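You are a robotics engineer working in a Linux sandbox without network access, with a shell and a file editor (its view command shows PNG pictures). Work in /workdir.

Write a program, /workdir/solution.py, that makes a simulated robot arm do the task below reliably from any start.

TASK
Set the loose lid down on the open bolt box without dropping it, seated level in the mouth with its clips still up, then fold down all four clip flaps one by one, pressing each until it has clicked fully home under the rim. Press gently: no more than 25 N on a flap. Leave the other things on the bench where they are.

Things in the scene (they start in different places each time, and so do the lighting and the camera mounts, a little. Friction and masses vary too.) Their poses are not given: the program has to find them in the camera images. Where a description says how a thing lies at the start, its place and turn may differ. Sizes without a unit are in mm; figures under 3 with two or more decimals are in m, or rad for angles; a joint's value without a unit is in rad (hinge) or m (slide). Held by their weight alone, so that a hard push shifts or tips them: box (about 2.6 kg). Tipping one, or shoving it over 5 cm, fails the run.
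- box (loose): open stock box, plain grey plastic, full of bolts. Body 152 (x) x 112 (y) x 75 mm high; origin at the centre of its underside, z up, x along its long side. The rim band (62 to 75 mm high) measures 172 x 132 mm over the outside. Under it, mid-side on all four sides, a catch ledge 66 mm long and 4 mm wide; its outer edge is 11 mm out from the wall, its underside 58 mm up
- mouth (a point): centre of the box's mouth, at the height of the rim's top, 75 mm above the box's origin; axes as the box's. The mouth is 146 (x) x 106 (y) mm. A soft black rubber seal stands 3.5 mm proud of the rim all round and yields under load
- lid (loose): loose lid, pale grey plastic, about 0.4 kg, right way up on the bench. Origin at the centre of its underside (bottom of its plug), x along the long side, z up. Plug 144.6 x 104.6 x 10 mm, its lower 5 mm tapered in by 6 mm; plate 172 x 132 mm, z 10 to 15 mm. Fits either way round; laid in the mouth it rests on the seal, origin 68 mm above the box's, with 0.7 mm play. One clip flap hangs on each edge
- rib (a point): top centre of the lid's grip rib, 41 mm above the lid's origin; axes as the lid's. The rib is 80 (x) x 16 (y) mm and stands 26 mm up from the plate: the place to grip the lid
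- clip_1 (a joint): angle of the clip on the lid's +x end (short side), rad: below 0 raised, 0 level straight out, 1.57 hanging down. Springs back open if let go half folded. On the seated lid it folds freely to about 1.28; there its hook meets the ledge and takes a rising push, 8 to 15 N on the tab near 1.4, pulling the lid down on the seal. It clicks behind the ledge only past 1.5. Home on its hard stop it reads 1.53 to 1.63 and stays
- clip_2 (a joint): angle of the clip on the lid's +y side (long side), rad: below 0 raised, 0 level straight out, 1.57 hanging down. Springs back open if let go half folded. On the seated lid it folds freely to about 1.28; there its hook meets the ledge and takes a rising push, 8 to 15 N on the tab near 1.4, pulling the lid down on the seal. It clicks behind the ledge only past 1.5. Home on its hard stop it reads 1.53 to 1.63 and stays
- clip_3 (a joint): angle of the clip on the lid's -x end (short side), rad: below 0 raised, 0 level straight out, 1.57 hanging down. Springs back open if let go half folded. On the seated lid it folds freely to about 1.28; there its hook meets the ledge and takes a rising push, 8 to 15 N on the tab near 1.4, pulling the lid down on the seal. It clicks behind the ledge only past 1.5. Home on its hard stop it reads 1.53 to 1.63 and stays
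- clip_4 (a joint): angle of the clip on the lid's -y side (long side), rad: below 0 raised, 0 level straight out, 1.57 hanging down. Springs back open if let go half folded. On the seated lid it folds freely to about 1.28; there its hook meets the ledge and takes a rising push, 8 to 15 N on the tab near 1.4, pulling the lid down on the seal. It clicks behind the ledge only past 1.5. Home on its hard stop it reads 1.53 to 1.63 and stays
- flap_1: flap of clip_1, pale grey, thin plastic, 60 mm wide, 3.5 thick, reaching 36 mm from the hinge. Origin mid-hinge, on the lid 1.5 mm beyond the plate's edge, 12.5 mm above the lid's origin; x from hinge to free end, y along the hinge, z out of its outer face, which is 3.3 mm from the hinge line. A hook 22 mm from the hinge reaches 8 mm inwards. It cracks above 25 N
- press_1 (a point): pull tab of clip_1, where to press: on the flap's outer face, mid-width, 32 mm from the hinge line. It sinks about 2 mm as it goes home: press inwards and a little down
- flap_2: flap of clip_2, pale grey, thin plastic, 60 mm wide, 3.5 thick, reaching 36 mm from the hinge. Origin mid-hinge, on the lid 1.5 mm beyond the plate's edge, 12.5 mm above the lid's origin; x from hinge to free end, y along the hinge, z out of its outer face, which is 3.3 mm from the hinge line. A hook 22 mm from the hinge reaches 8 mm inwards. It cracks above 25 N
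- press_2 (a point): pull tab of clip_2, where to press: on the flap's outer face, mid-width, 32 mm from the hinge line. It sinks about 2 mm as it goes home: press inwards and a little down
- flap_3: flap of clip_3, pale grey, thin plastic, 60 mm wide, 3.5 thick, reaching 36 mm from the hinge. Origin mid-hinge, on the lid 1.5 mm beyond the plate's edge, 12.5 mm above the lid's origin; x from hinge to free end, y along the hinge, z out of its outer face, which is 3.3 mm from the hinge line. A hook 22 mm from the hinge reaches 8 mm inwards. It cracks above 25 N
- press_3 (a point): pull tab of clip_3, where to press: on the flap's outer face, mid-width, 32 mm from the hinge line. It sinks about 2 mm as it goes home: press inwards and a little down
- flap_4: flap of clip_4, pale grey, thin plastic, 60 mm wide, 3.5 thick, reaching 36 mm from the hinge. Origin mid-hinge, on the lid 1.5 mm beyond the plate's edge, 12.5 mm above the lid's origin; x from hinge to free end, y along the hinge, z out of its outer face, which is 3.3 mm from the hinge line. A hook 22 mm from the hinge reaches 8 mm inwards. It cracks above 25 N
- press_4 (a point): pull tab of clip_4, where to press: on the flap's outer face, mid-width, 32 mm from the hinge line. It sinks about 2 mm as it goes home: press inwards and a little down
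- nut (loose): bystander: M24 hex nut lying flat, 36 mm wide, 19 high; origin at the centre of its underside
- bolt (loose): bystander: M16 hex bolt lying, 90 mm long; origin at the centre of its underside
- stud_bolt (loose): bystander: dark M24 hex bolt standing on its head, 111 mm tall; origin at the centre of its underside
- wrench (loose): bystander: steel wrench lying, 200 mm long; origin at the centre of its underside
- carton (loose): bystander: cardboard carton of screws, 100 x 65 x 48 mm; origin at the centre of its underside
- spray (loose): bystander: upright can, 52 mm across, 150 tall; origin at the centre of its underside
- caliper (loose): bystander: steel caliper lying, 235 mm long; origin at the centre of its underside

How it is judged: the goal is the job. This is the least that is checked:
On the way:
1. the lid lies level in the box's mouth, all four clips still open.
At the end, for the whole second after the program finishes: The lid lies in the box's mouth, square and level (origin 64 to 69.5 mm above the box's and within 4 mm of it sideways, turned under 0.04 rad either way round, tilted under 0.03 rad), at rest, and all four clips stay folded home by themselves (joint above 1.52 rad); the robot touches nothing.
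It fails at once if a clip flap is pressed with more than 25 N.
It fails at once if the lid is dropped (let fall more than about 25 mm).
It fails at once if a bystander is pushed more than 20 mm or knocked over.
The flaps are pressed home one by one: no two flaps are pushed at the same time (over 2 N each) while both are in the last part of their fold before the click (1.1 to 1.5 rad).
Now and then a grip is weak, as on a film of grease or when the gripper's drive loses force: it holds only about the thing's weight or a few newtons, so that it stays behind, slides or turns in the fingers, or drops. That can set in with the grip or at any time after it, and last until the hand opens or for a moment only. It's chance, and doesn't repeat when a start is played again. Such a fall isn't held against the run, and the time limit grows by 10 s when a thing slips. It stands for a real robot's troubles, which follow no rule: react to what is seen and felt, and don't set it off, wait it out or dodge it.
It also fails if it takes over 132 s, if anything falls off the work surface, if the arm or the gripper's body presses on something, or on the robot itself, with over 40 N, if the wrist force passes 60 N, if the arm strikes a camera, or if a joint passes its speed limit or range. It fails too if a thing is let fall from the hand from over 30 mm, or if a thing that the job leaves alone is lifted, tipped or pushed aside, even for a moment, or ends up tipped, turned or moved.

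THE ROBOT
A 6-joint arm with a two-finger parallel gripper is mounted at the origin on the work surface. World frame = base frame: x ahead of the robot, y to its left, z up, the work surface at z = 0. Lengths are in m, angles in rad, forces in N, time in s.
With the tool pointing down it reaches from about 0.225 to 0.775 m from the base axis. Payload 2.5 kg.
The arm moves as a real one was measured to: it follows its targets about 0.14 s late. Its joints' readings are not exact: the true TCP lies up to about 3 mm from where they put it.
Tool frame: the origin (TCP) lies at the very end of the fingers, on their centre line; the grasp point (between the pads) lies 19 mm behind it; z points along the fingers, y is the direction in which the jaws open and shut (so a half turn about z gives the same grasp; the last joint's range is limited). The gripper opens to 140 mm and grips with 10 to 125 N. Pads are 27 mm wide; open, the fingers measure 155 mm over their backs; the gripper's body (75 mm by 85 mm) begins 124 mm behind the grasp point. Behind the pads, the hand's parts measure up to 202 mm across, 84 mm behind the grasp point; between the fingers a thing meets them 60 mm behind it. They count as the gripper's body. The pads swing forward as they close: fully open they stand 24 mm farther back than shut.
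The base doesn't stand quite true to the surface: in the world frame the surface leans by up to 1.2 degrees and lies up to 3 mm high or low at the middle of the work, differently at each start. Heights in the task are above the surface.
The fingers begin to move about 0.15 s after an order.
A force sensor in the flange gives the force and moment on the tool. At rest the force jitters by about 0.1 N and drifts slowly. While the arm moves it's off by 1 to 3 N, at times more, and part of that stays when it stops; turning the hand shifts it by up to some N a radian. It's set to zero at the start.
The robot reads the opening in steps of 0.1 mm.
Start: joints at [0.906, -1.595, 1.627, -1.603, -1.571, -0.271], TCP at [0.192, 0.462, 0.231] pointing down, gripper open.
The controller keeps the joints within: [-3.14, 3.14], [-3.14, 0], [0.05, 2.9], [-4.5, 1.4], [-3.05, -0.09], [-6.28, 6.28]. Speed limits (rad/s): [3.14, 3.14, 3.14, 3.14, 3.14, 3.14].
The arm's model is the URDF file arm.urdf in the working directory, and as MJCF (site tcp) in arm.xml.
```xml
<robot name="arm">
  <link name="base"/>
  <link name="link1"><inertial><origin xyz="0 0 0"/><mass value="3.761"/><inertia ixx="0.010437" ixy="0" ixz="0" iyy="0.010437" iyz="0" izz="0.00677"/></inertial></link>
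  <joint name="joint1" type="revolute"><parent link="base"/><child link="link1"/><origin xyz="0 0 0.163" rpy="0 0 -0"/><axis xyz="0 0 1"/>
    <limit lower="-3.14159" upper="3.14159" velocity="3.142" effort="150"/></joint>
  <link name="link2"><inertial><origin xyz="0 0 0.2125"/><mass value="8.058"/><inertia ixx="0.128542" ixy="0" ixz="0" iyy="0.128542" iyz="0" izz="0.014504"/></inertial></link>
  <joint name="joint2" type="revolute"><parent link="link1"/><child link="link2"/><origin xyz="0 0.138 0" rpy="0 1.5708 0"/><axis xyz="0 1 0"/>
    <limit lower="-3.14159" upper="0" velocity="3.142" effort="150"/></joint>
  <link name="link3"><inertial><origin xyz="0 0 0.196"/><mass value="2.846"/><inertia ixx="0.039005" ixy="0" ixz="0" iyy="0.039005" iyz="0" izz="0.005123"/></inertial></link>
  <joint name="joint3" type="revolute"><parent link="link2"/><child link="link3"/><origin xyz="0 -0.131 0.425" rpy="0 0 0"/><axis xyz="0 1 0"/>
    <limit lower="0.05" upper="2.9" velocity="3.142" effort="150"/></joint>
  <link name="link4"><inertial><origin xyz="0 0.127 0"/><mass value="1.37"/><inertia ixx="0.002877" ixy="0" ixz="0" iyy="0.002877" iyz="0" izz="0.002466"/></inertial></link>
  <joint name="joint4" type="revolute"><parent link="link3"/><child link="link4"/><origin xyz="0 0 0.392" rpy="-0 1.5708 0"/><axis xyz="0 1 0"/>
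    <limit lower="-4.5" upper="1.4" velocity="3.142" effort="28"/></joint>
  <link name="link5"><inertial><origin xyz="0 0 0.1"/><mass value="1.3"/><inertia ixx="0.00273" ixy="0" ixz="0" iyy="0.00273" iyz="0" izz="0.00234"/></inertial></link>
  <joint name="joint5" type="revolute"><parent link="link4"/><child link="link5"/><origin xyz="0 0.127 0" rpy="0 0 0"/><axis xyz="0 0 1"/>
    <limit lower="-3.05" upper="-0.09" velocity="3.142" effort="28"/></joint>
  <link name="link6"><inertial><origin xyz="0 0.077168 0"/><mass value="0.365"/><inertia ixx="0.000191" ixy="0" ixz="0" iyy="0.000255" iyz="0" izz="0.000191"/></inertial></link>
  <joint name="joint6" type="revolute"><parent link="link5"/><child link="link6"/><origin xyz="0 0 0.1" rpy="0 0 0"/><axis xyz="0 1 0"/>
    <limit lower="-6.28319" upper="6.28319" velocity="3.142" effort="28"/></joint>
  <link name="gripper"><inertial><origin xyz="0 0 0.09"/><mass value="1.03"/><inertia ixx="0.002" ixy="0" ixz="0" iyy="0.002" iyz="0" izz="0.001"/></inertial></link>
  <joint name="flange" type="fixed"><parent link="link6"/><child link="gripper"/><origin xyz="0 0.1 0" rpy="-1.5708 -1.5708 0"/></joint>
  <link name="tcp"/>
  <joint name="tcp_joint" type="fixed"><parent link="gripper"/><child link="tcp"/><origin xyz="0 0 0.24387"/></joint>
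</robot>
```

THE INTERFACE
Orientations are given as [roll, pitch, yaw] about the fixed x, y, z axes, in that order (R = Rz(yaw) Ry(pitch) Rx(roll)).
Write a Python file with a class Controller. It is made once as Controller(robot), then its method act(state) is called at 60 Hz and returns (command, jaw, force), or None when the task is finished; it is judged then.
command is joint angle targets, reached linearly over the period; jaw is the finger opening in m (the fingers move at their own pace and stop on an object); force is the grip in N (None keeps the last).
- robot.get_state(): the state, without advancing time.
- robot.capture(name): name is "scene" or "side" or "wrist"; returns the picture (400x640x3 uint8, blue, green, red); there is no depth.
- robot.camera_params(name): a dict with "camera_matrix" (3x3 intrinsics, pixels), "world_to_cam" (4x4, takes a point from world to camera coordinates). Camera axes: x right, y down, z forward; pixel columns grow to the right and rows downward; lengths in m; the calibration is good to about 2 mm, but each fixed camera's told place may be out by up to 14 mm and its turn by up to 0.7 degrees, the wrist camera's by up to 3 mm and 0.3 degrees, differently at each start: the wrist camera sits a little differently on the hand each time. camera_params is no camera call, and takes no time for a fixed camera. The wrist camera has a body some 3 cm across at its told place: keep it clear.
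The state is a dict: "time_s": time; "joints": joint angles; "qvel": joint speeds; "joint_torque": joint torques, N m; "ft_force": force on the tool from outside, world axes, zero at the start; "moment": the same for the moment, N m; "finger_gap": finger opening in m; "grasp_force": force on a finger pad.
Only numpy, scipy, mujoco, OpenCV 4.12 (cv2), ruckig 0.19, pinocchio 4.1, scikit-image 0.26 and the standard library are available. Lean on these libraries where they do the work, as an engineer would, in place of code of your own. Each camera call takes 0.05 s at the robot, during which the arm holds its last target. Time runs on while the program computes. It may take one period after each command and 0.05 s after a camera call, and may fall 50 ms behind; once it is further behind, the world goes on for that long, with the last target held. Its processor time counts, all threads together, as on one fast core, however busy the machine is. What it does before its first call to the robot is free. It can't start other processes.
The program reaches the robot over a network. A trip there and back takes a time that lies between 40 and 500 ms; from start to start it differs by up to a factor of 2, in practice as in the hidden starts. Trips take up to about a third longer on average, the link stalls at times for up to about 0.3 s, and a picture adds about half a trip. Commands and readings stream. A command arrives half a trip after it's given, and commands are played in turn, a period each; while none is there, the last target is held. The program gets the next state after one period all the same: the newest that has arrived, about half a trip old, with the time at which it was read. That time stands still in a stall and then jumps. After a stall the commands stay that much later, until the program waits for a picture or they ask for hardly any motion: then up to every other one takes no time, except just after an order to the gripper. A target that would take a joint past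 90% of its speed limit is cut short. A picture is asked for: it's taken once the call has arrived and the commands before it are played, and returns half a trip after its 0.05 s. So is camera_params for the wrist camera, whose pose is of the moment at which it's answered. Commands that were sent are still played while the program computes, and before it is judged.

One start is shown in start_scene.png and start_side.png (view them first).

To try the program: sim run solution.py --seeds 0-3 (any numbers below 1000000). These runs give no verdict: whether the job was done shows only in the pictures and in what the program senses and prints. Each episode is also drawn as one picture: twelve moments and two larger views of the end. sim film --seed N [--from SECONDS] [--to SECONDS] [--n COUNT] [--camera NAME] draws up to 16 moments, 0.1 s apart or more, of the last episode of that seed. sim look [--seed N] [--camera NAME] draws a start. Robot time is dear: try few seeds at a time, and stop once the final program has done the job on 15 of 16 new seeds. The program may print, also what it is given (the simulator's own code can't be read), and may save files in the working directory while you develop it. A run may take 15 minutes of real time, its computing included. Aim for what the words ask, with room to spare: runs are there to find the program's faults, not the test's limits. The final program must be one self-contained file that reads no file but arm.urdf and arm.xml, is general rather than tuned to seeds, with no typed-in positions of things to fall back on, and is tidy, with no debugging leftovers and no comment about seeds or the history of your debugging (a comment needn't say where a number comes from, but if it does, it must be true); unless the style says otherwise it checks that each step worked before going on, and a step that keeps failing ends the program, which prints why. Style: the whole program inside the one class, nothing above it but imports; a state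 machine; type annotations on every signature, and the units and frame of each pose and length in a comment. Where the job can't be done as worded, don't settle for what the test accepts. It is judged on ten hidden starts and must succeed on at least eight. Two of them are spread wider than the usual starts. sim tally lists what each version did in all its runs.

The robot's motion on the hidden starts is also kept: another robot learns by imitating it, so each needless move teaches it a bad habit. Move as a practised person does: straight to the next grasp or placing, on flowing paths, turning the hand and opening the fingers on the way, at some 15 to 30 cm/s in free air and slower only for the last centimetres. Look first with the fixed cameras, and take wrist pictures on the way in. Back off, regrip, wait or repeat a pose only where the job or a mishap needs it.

View /workdir/start_scene.png

View /workdir/start_side.png

```bash
cd /workdir; ls -la; cat arm.xml; sim --help; sim run --help; sim look --help; sim film --help; nproc; python -V
```

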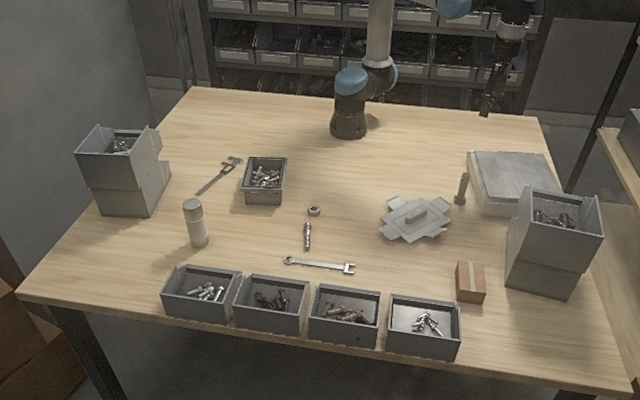

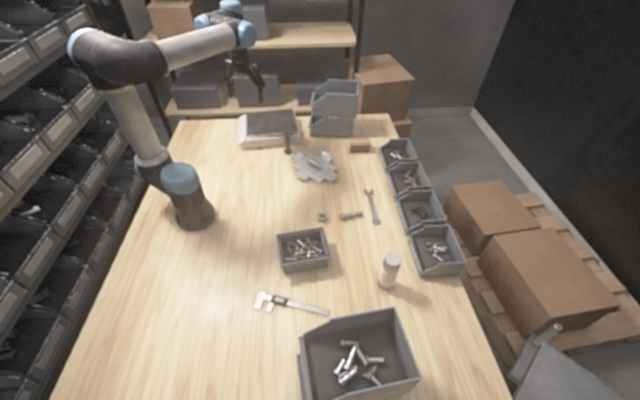

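```text
total 708
drwxr-xr-x  3 agent agent   4096 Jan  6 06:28 .
drwxr-xr-x 23 root  root    4096 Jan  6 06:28 ..
-rw-r--r--  1 agent agent   2854 Jan  1  1970 arm.urdf
-rw-r--r--  1 agent agent   1910 Jan  1  1970 arm.xml
drwxr-xr-x  2 agent agent   4096 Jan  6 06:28 pics
-rw-r--r--  1 agent agent 364161 Jan  1  1970 start_scene.png
-rw-r--r--  1 agent agent 339020 Jan  1  1970 start_side.png
<mujoco model="arm">
  <compiler angle="radian" eulerseq="XYZ"/>
  <worldbody>
    <body name="link1" pos="0 0 0.163" euler="0 0 -0">
      <joint name="joint1" axis="0 0 1" range="-3.14159 3.14159" armature="2.92"/>
      <inertial pos="0 0 0" mass="3.761" fullinertia="0.010437 0.010437 0.00677 0 0 0"/>
      <body name="link2" pos="0 0.138 0" euler="0 1.5708 0">
        <joint name="joint2" axis="0 1 0" range="-3.14159 0" armature="2.93"/>
        <inertial pos="0 0 0.2125" mass="8.058" fullinertia="0.128542 0.128542 0.014504 0 0 0"/>
        <body name="link3" pos="0 -0.131 0.425" euler="0 0 0">
          <joint name="joint3" axis="0 1 0" range="0.05 2.9" armature="2.59"/>
          <inertial pos="0 0 0.196" mass="2.846" fullinertia="0.039005 0.039005 0.005123 0 0 0"/>
          <body name="link4" pos="0 0 0.392" euler="-0 1.5708 0">
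            <joint name="joint4" axis="0 1 0" range="-4.5 1.4" armature="0.304"/>
            <inertial pos="0 0.127 0" mass="1.37" fullinertia="0.002877 0.002877 0.002466 0 0 0"/>
            <body name="link5" pos="0 0.127 0" euler="0 0 0">
              <joint name="joint5" axis="0 0 1" range="-3.05 -0.09" armature="0.299"/>
              <inertial pos="0 0 0.1" mass="1.3" fullinertia="0.00273 0.00273 0.00234 0 0 0"/>
              <body name="link6" pos="0 0 0.1" euler="0 0 0">
                <joint name="joint6" axis="0 1 0" range="-6.28319 6.28319" armature="0.292"/>
                <inertial pos="0 0.077168 0" mass="0.365" fullinertia="0.000191 0.000255 0.000191 0 0 0"/>
                <body name="gripper" pos="0 0.1 0" euler="-1.5708 -1.5708 0">
                  <inertial pos="0 0 0.090" mass="1.03" diaginertia="0.002 0.002 0.001"/>
                  <site name="tcp" pos="0 0 0.24387"/>
                </body>
              </body>
            </body>
          </body>
        </body>
      </body>
    </body>
  </worldbody>
</mujoco>usage: sim [-h] {run,look,film,tally} ...

positional arguments:
  {run,look,film,tally}

options:
  -h, --help            show this help message and exit
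usage: sim run [-h] [--seeds SEEDS] [--film] program

positional arguments:
  program

options:
  -h, --help     show this help message and exit
  --seeds SEEDS
  --film
usage: sim look [-h] [--seed SEED] [--camera CAMERA]

options:
  -h, --help       show this help message and exit
  --seed SEED
  --camera CAMERA
usage: sim film [-h] [--seed SEED] [--from START] [--to STOP] [--n N]
                [--camera CAMERA]

options:
  -h, --help       show this help message and exit
  --seed SEED
  --from START
  --to STOP
  --n N
  --camera CAMERA
4
Python 3.13.15
```

```bash
cd /workdir; for s in 1 2 3; do sim look --seed $s; done; sim look --seed 1 --camera wrist; ls pics; sim tally; which gcc g++; pip list 2>/dev/null
```

```text
picture: /workdir/pics/look_1.png
picture: /workdir/pics/look_2.png
picture: /workdir/pics/look_3.png
picture: /workdir/pics/look_4.png
look_1.png
look_2.png
look_3.png
look_4.png
no runs yet
which: no gcc in (/usr/local/sbin:/usr/local/bin:/usr/sbin:/usr/bin:/sbin:/bin)
which: no g++ in (/usr/local/sbin:/usr/local/bin:/usr/sbin:/usr/bin:/sbin:/bin)
```

View /workdir/pics/look_1.png

View /workdir/pics/look_2.png

View /workdir/pics/look_3.png

View /workdir/pics/look_4.png

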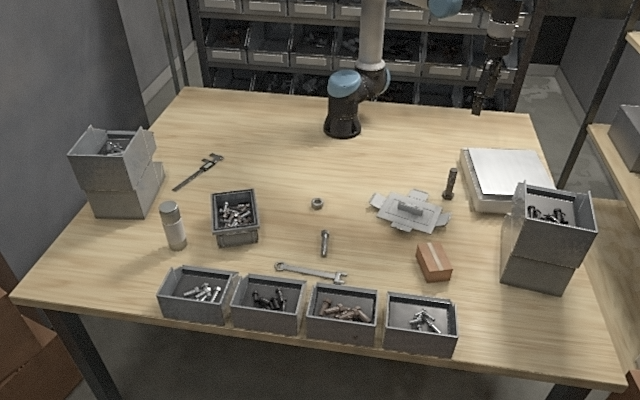

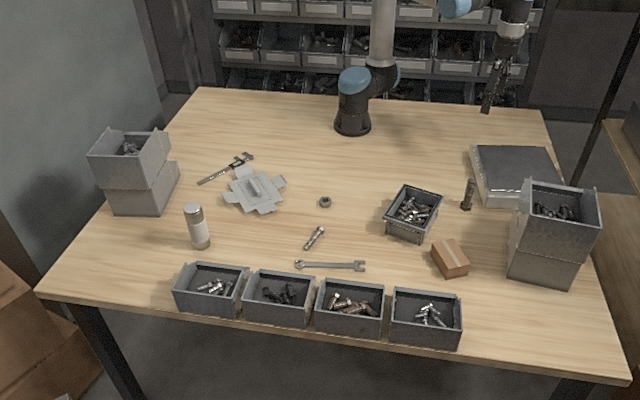

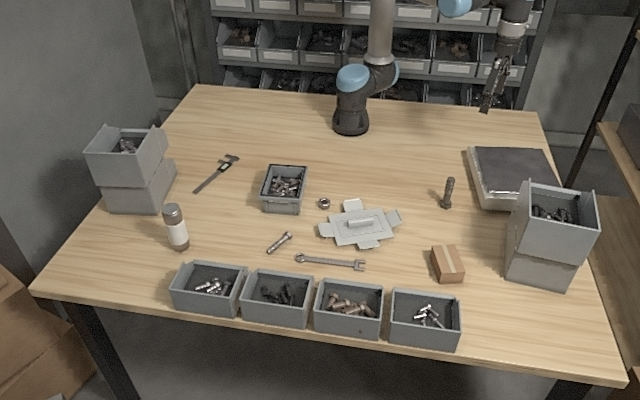

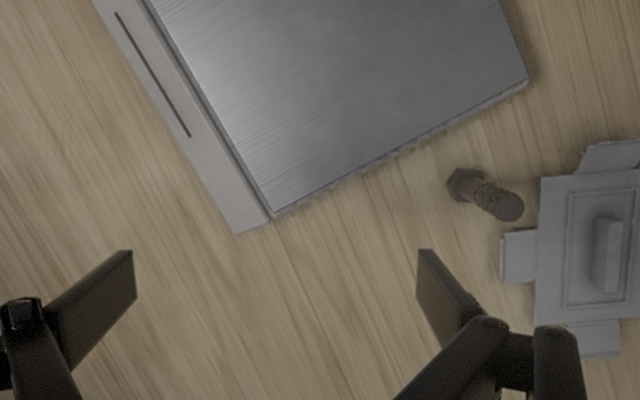

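```bash
cd /workdir; mkdir -p data dev; cat > dev/probe.py <<'E'
import numpy as np, cv2, pickle, time, os
class Controller:
    def __init__(s, robot):
        s.r=robot
    def act(s, st):
        d={'st':st}
        for n in ('scene','side','wrist'):
            t=s.r.get_state()['time_s']
            d[n]=(s.r.capture(n), s.r.camera_params(n))
            print(n,t,s.r.get_state()['time_s'],d[n][1])
        print(st)
        k=len(os.listdir('/workdir/data'))
        pickle.dump(d,open(f'/workdir/data/p{k}.pkl','wb'))
        return None
E
sim run dev/probe.py --seeds 0-1; ls data pics
```

```text
seed 0: ran (3.13 s)
  peaks (forces smoothed over 0.04 s; joint_speed as a share of its limit): {'wrist_N': 0.03, 'joint_speed': 0.0}
  printed:
    scene 0.0 0.3667 {'camera_matrix': array([[466.5397473 ,   0.        , 318.88790686],
           [  0.        , 466.5397473 , 193.19964984],
           [  0.        ,   0.        ,   1.        ]]), 'world_to_cam': array([[-0.18214661,  0.98299122,  0.02347078,  0.1025593 ],
           [ 0.63202974,  0.13533297, -0.76303565, -0.24125378],
           [-0.75323371, -0.12415013, -0.64593012,  1.85735573],
           [ 0.        ,  0.        ,  0.        ,  1.        ]])}
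    side 0.3667 0.85 {'camera_matrix': array([[304.42960094,   0.        , 320.22992277],
           [  0.        , 304.42960094, 201.80363915],
           [  0.        ,   0.        ,   1.        ]]), 'world_to_cam': array([[ 0.99698704, -0.07754892, -0.00173515, -0.49701206],
           [-0.05613745, -0.70591799, -0.70606542,  0.05475201],
           [ 0.05352974,  0.70403548, -0.70814449,  1.18604395],
           [ 0.        ,  0.        ,  0.        ,  1.        ]])}
    wrist 0.85 1.675 {'camera_matrix': array([[428.01103538,   0.        , 313.68447659],
           [  0.        , 428.01103538, 208.73433546],
           [  0.        ,   0.        ,   1.        ]]), 'world_to_cam': array([[ 0.92296026, -0.38489257,  0.00143989, -0.01563425],
           [-0.37328025, -0.89418966,  0.24715725,  0.4507597 ],
           [-0.09384145, -0.2286538 , -0.96897431,  0.5837872 ],
           [ 0.        ,  0.        ,  0.        ,  1.        ]])}
    {'time_s': 0.0, 'joints': array([ 0.905676, -1.594512,  1.62726 , -1.603488, -1.5708  , -0.27138 ]), 'qvel': array([ 0.0003352 , -0.00024936, -0.00059431, -0.00039202, -0.00022489,
            0.00018392]), 'joint_torque': array([-2.67203835e-02, -2.31039424e+01, -2.36761464e+01, -2.62120924e+00,
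           -1.65327285e-02,  3.31673582e-03]), 'ft_force': array([0., 0., 0.]), 'moment': array([-8.37471907e-05, -1.17834973e-03,  7.12796005e-04]), 'grasp_force': 0.0, 'finger_gap': 0.140052}
seed 1: ran (3.48 s)
  peaks (forces smoothed over 0.04 s; joint_speed as a share of its limit): {'wrist_N': 0.02, 'joint_speed': 0.0}
  printed:
    scene 0.0 0.4 {'camera_matrix': array([[466.5397473 ,   0.        , 318.88790686],
           [  0.        , 466.5397473 , 193.19964984],
           [  0.        ,   0.        ,   1.        ]]), 'world_to_cam': array([[-0.16103646,  0.98687105,  0.0123608 ,  0.0910566 ],
           [ 0.61515705,  0.1101587 , -0.78067078, -0.25919824],
           [-0.77178304, -0.11811262, -0.62482025,  1.83697731],
           [ 0.        ,  0.        ,  0.        ,  1.        ]])}
    side 0.4 0.9917 {'camera_matrix': array([[304.42960094,   0.        , 320.22992277],
           [  0.        , 304.42960094, 201.80363915],
           [  0.        ,   0.        ,   1.        ]]), 'world_to_cam': array([[ 0.99360312, -0.10589835, -0.03922213, -0.49713071],
           [-0.10394484, -0.72187256, -0.68417503,  0.07792269],
           [ 0.04413963,  0.68387539, -0.72826242,  1.19058221],
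           [ 0.        ,  0.        ,  0.        ,  1.        ]])}
    wrist 0.9917 1.9583 {'camera_matrix': array([[428.01103538,   0.        , 313.68447659],
           [  0.        , 428.01103538, 208.73433546],
           [  0.        ,   0.        ,   1.        ]]), 'world_to_cam': array([[ 0.92296025, -0.3848926 ,  0.00143989, -0.01563193],
           [-0.37328029, -0.89418966,  0.24715718,  0.45075912],
           [-0.09384143, -0.22865374, -0.96897433,  0.58379063],
           [ 0.        ,  0.        ,  0.        ,  1.        ]])}
    {'time_s': 0.0, 'joints': array([ 0.905712, -1.594488,  1.627212, -1.603524, -1.570788, -0.271284]), 'qvel': array([-9.95075455e-06,  3.66336123e-04, -6.05810781e-04, -5.05820789e-04,
            1.03976590e-03,  1.67798867e-04]), 'joint_torque': array([-4.65967096e-01, -2.22689095e+01, -2.37219305e+01, -2.65761530e+00,
           -1.72839155e-02,  7.70010953e-03]), 'ft_force': array([0., 0., 0.]), 'moment': array([0.01365774, 0.00910464, 0.00514639]), 'grasp_force': 0.0, 'finger_gap': 0.140052}
2 run
data:
p0.pkl
p1.pkl

pics:
look_1.png
look_2.png
look_3.png
look_4.png
```

```bash
cd /workdir; cat > dev/a.py <<'E'
import numpy as np, cv2, pickle, mujoco
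np.set_printoptions(precision=4,suppress=True)
m=mujoco.MjModel.from_xml_path('arm.xml'); D=mujoco.MjData(m)
for k in (0,1):
    d=pickle.load(open(f'data/p{k}.pkl','rb'))
    D.qpos[:]=d['st']['joints']; mujoco.mj_kinematics(m,D)
    T=np.eye(4);T[:3,:3]=D.site_xmat[0].reshape(3,3);T[:3,3]=D.site_xpos[0]
    print(T); print(np.linalg.inv(T)@np.linalg.inv(d['wrist'][1]['world_to_cam']))
    outs=[]
    for n in ('scene','side'):
        im,p=d[n]; print(np.linalg.inv(p['world_to_cam'])[:3,3])
        xs,ys=np.meshgrid(np.arange(0.1,1.0,.0015),np.arange(0.7,-0.7,-.0015))
        P=np.stack([xs,ys,0*xs,1+0*xs],-1)@p['world_to_cam'][:3].T@p['camera_matrix'].T
        o=cv2.remap(im,(P[...,0]/P[...,2]).astype('f'),(P[...,1]/P[...,2]).astype('f'),cv2.INTER_CUBIC)
        for x in np.arange(.2,1,.1): cv2.putText(o,f'{x:.1f}',(int((x-.1)/.0015),15),0,.4,(0,0,255))
        for y in np.arange(-.6,.7,.1): cv2.putText(o,f'{y:.1f}',(0,int((.7-y)/.0015)),0,.4,(0,0,255))
        outs.append(o)
    cv2.imwrite(f'pics/o{k}.png',np.hstack(outs))
cv2.imwrite('pics/z.png',np.vstack([cv2.resize(d['scene'][0][160:280,180:480],None,fx=4,fy=4,interpolation=cv2.INTER_CUBIC),cv2.resize(d['side'][0][140:290,200:500],None,fx=4,fy=4,interpolation=cv2.INTER_CUBIC)]))
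E
python dev/a.py
```

View /workdir/pics/o1.png

View /workdir/pics/z.png

```text
[[ 0.3837  0.9235 -0.      0.1918]
 [ 0.9235 -0.3837  0.      0.4617]
 [-0.     -0.     -1.      0.2312]
 [ 0.      0.      0.      1.    ]]
[[-0.0013 -0.969  -0.2472  0.081 ]
 [ 1.     -0.0016  0.0011  0.0157]
 [-0.0014 -0.2472  0.969  -0.2231]
 [ 0.      0.      0.      1.    ]]
[1.5919 0.1557 0.9443]
[ 0.4495 -0.8106  0.9009]
[[ 0.3836  0.9235 -0.      0.1918]
 [ 0.9235 -0.3836 -0.0001  0.4617]
 [-0.0001 -0.     -1.      0.2312]
 [ 0.      0.      0.      1.    ]]
[[-0.0014 -0.969  -0.2471  0.081 ]
 [ 1.     -0.0017  0.0011  0.0157]
 [-0.0014 -0.2471  0.969  -0.2231]
 [ 0.      0.      0.      1.    ]]
[1.5702 0.1624 1.0132]
[ 0.4351 -0.8349  0.8777]
```

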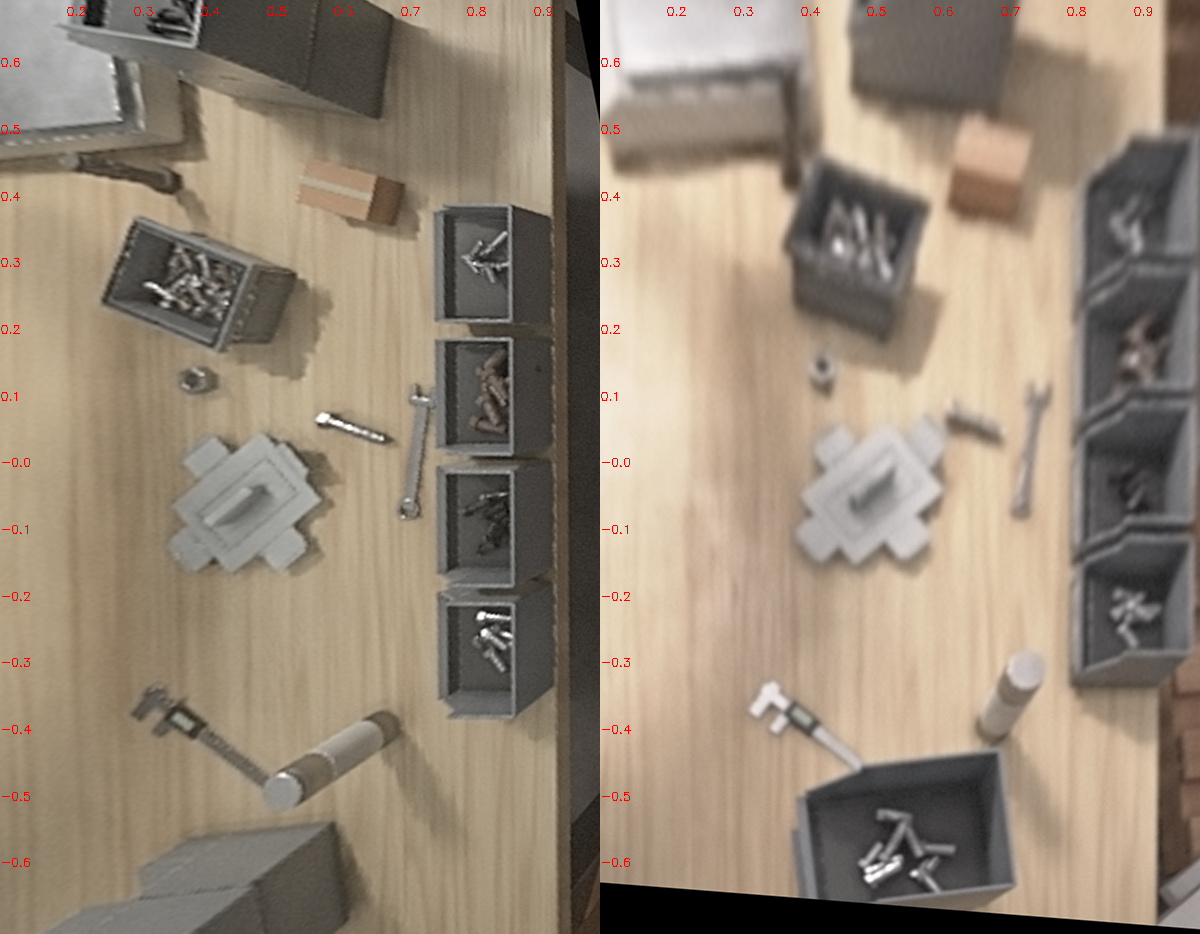

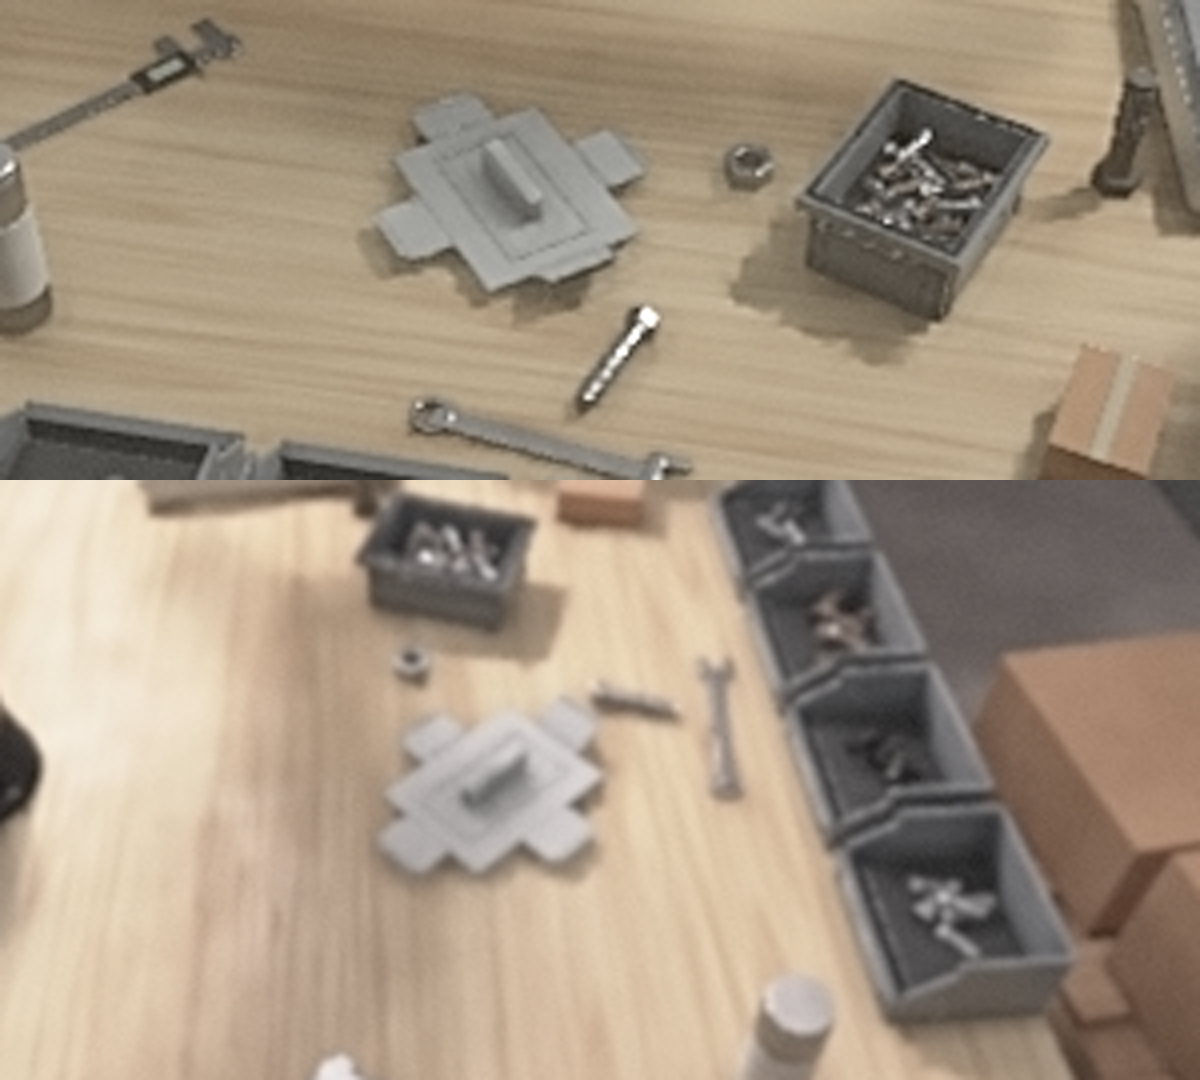

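```bash
cd /workdir; cat > dev/probe.py <<'E'
import numpy as np, cv2, pickle, time, os
class Controller:
    def __init__(s, robot):
        s.r=robot
    def act(s, st):
        d={'st':st}
        for n in ('scene','side','wrist'):
            d[n]=(s.r.capture(n), s.r.camera_params(n))
        k=len(os.listdir('/workdir/data'))
        pickle.dump(d,open(f'/workdir/data/p{k}.pkl','wb'))
        print(k)
        return None
E
sim run dev/probe.py --seeds 2-15 | grep -v -e peaks -e printed | paste - -; 
cat > dev/b.py <<'E'
import numpy as np, cv2, pickle, glob
outs=[];w=[]
for k in range(16):
    d=pickle.load(open(f'data/p{k}.pkl','rb'))
    im,p=d['scene']
    ys,xs=np.meshgrid(np.arange(-0.6,0.6,.003),np.arange(0.15,0.9,.003))
    P=np.stack([xs,ys,0*xs,1+0*xs],-1)@p['world_to_cam'][:3].T@p['camera_matrix'].T
    outs.append(cv2.remap(im,(P[...,0]/P[...,2]).astype('f'),(P[...,1]/P[...,2]).astype('f'),cv2.INTER_CUBIC))
    w.append(cv2.resize(d['wrist'][0],(400,250)))
cv2.imwrite('pics/o.png',np.vstack([np.hstack(outs[i*4:i*4+4]) for i in range(4)]))
cv2.imwrite('pics/w.png',np.vstack([np.hstack(w[i*4:i*4+4]) for i in range(4)]))
E
python dev/b.py
```

View /workdir/pics/o.png

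View /workdir/pics/w.png

```text
seed 2: ran (3.68 s)	    3
seed 3: ran (2.98 s)	    2
seed 4: ran (3.33 s)	    4
seed 5: ran (3.59 s)	    5
seed 6: ran (3.24 s)	    6
seed 7: ran (3.83 s)	    7
seed 8: ran (3.54 s)	    9
seed 9: ran (2.86 s)	    8
seed 10: ran (3.63 s)	    11
seed 11: ran (3.58 s)	    10
seed 12: ran (3.85 s)	    12
seed 13: ran (4.13 s)	    13
seed 14: ran (3.06 s)	    14
seed 15: ran (2.97 s)	    15
14 run
```

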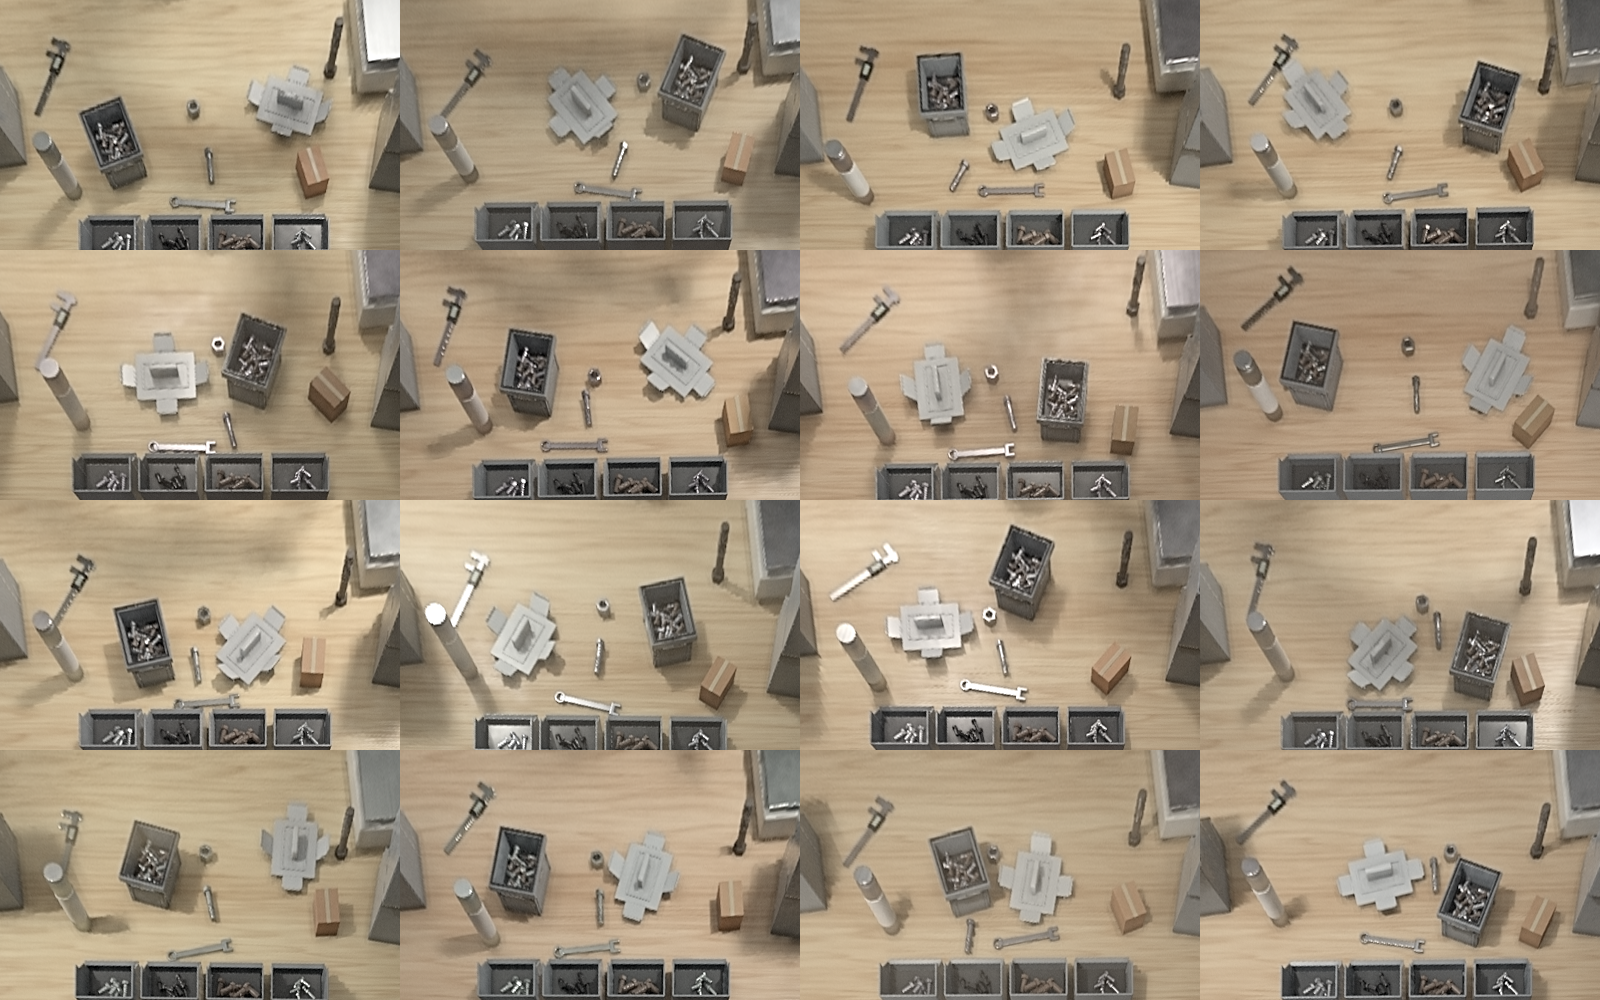

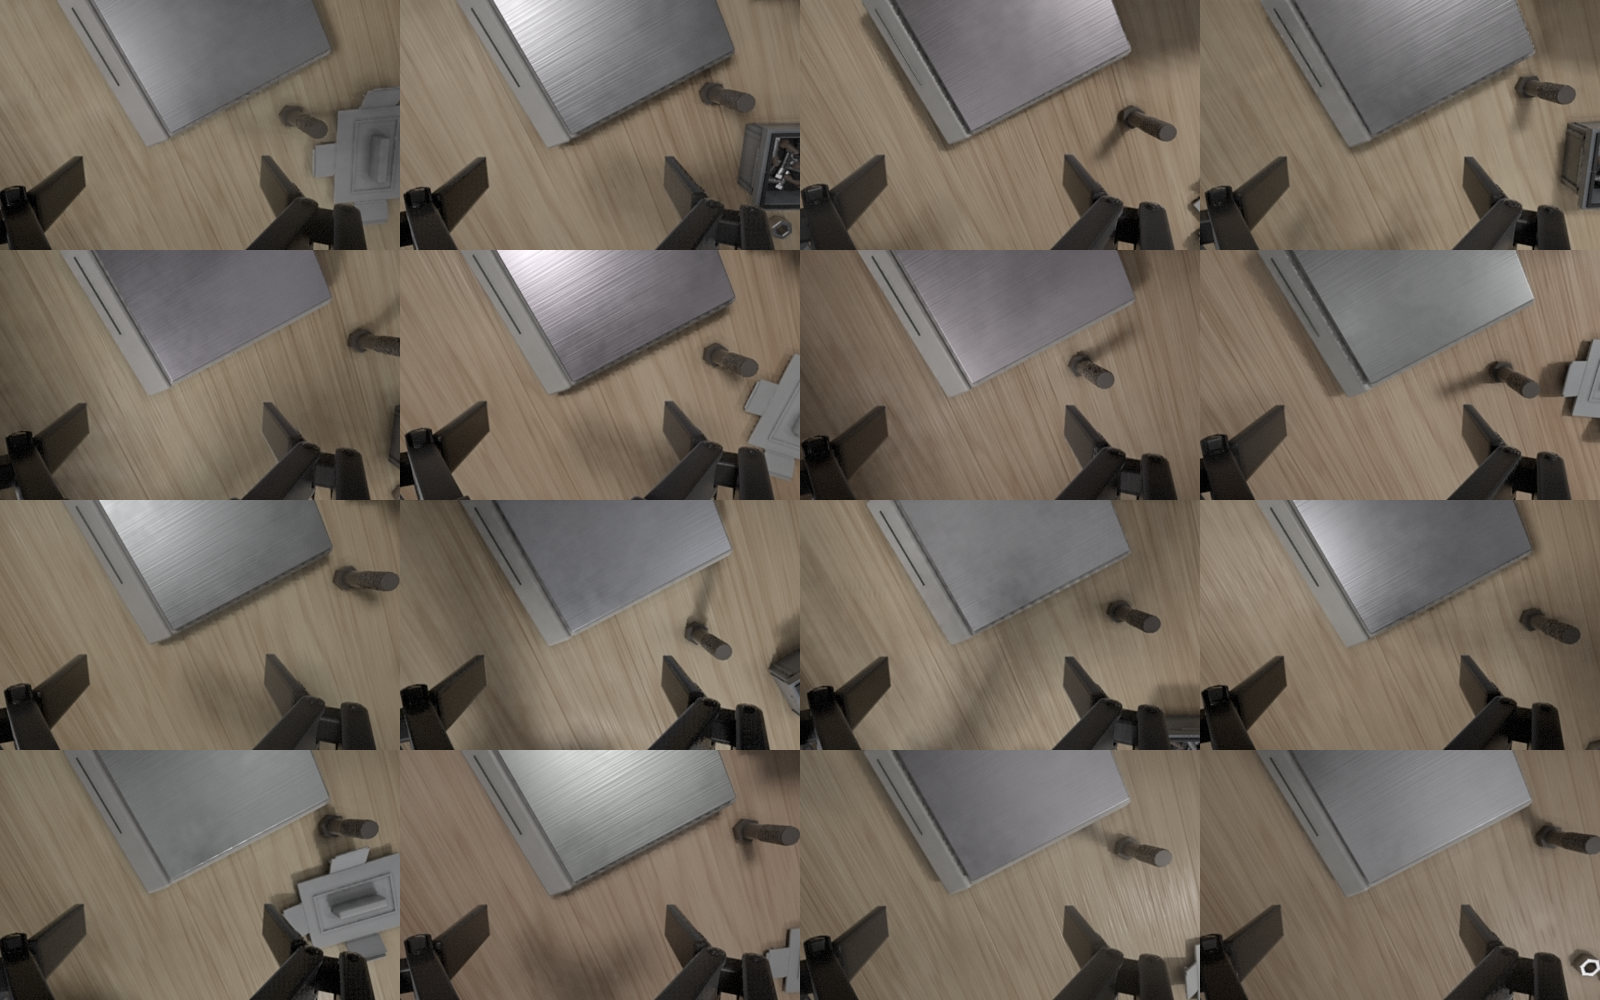

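```bash
cd /workdir; cat > dev/c.py <<'E'
import numpy as np, cv2, pickle, glob
def grey(im):
    f=cv2.GaussianBlur(im.astype(np.float32),(0,0),0.8)+4
    return np.log(f[...,2]/f[...,0])
outs=[]
for k in range(8):
    d=pickle.load(open(f'data/p{2*k}.pkl','rb'))
    for n in ('scene','side'):
        im,p=d[n]
        ys,xs=np.meshgrid(np.arange(-0.6,0.6,.003),np.arange(0.15,0.9,.003))
        P=np.stack([xs,ys,0*xs,1+0*xs],-1)@p['world_to_cam'][:3].T@p['camera_matrix'].T
        o=cv2.remap(grey(im),(P[...,0]/P[...,2]).astype('f'),(P[...,1]/P[...,2]).astype('f'),cv2.INTER_CUBIC)
        print(n,np.percentile(o,[3,10,25,50,90]).round(2))
        outs.append(np.clip(o/np.median(o)*170+30,0,255))
cv2.imwrite('pics/o.png',np.vstack([np.hstack(outs[i*4:i*4+4]) for i in range(4)]))
d=pickle.load(open(f'data/p12.pkl','rb'));im=d['wrist'][0]
cv2.imwrite('pics/w.png',np.vstack([cv2.resize(cv2.convertScaleAbs(im[200:],alpha=1.7),None,fx=2.5,fy=2.5,interpolation=cv2.INTER_CUBIC),cv2.cvtColor(cv2.resize(np.clip(grey(im)[200:]*400+50,0,255).astype('uint8'),None,fx=2.5,fy=2.5),8)]))
E
python dev/c.py
```

View /workdir/pics/o.png

View /workdir/pics/w.png

```text
scene [0.01 0.04 0.21 0.28 0.33]
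side [-0.01  0.02  0.15  0.22  0.29]
scene [0.02 0.05 0.2  0.32 0.37]
side [-0.01  0.02  0.12  0.22  0.3 ]
scene [0.05 0.07 0.2  0.28 0.33]
side [0.04 0.06 0.16 0.25 0.31]
scene [0.05 0.08 0.22 0.29 0.35]
side [0.01 0.03 0.19 0.27 0.32]
scene [0.02 0.04 0.21 0.29 0.33]
side [0.04 0.08 0.13 0.21 0.29]
scene [0.03 0.05 0.19 0.26 0.33]
side [0.03 0.08 0.16 0.23 0.3 ]
scene [0.02 0.04 0.21 0.29 0.33]
side [-0.02  0.01  0.12  0.27  0.3 ]
scene [0.06 0.09 0.19 0.29 0.33]
side [0.   0.03 0.12 0.26 0.3 ]
[ WARN:0@0.173] global loadsave.cpp:1063 imwrite_ Unsupported depth image for selected encoder is fallbacked to CV_8U.
```

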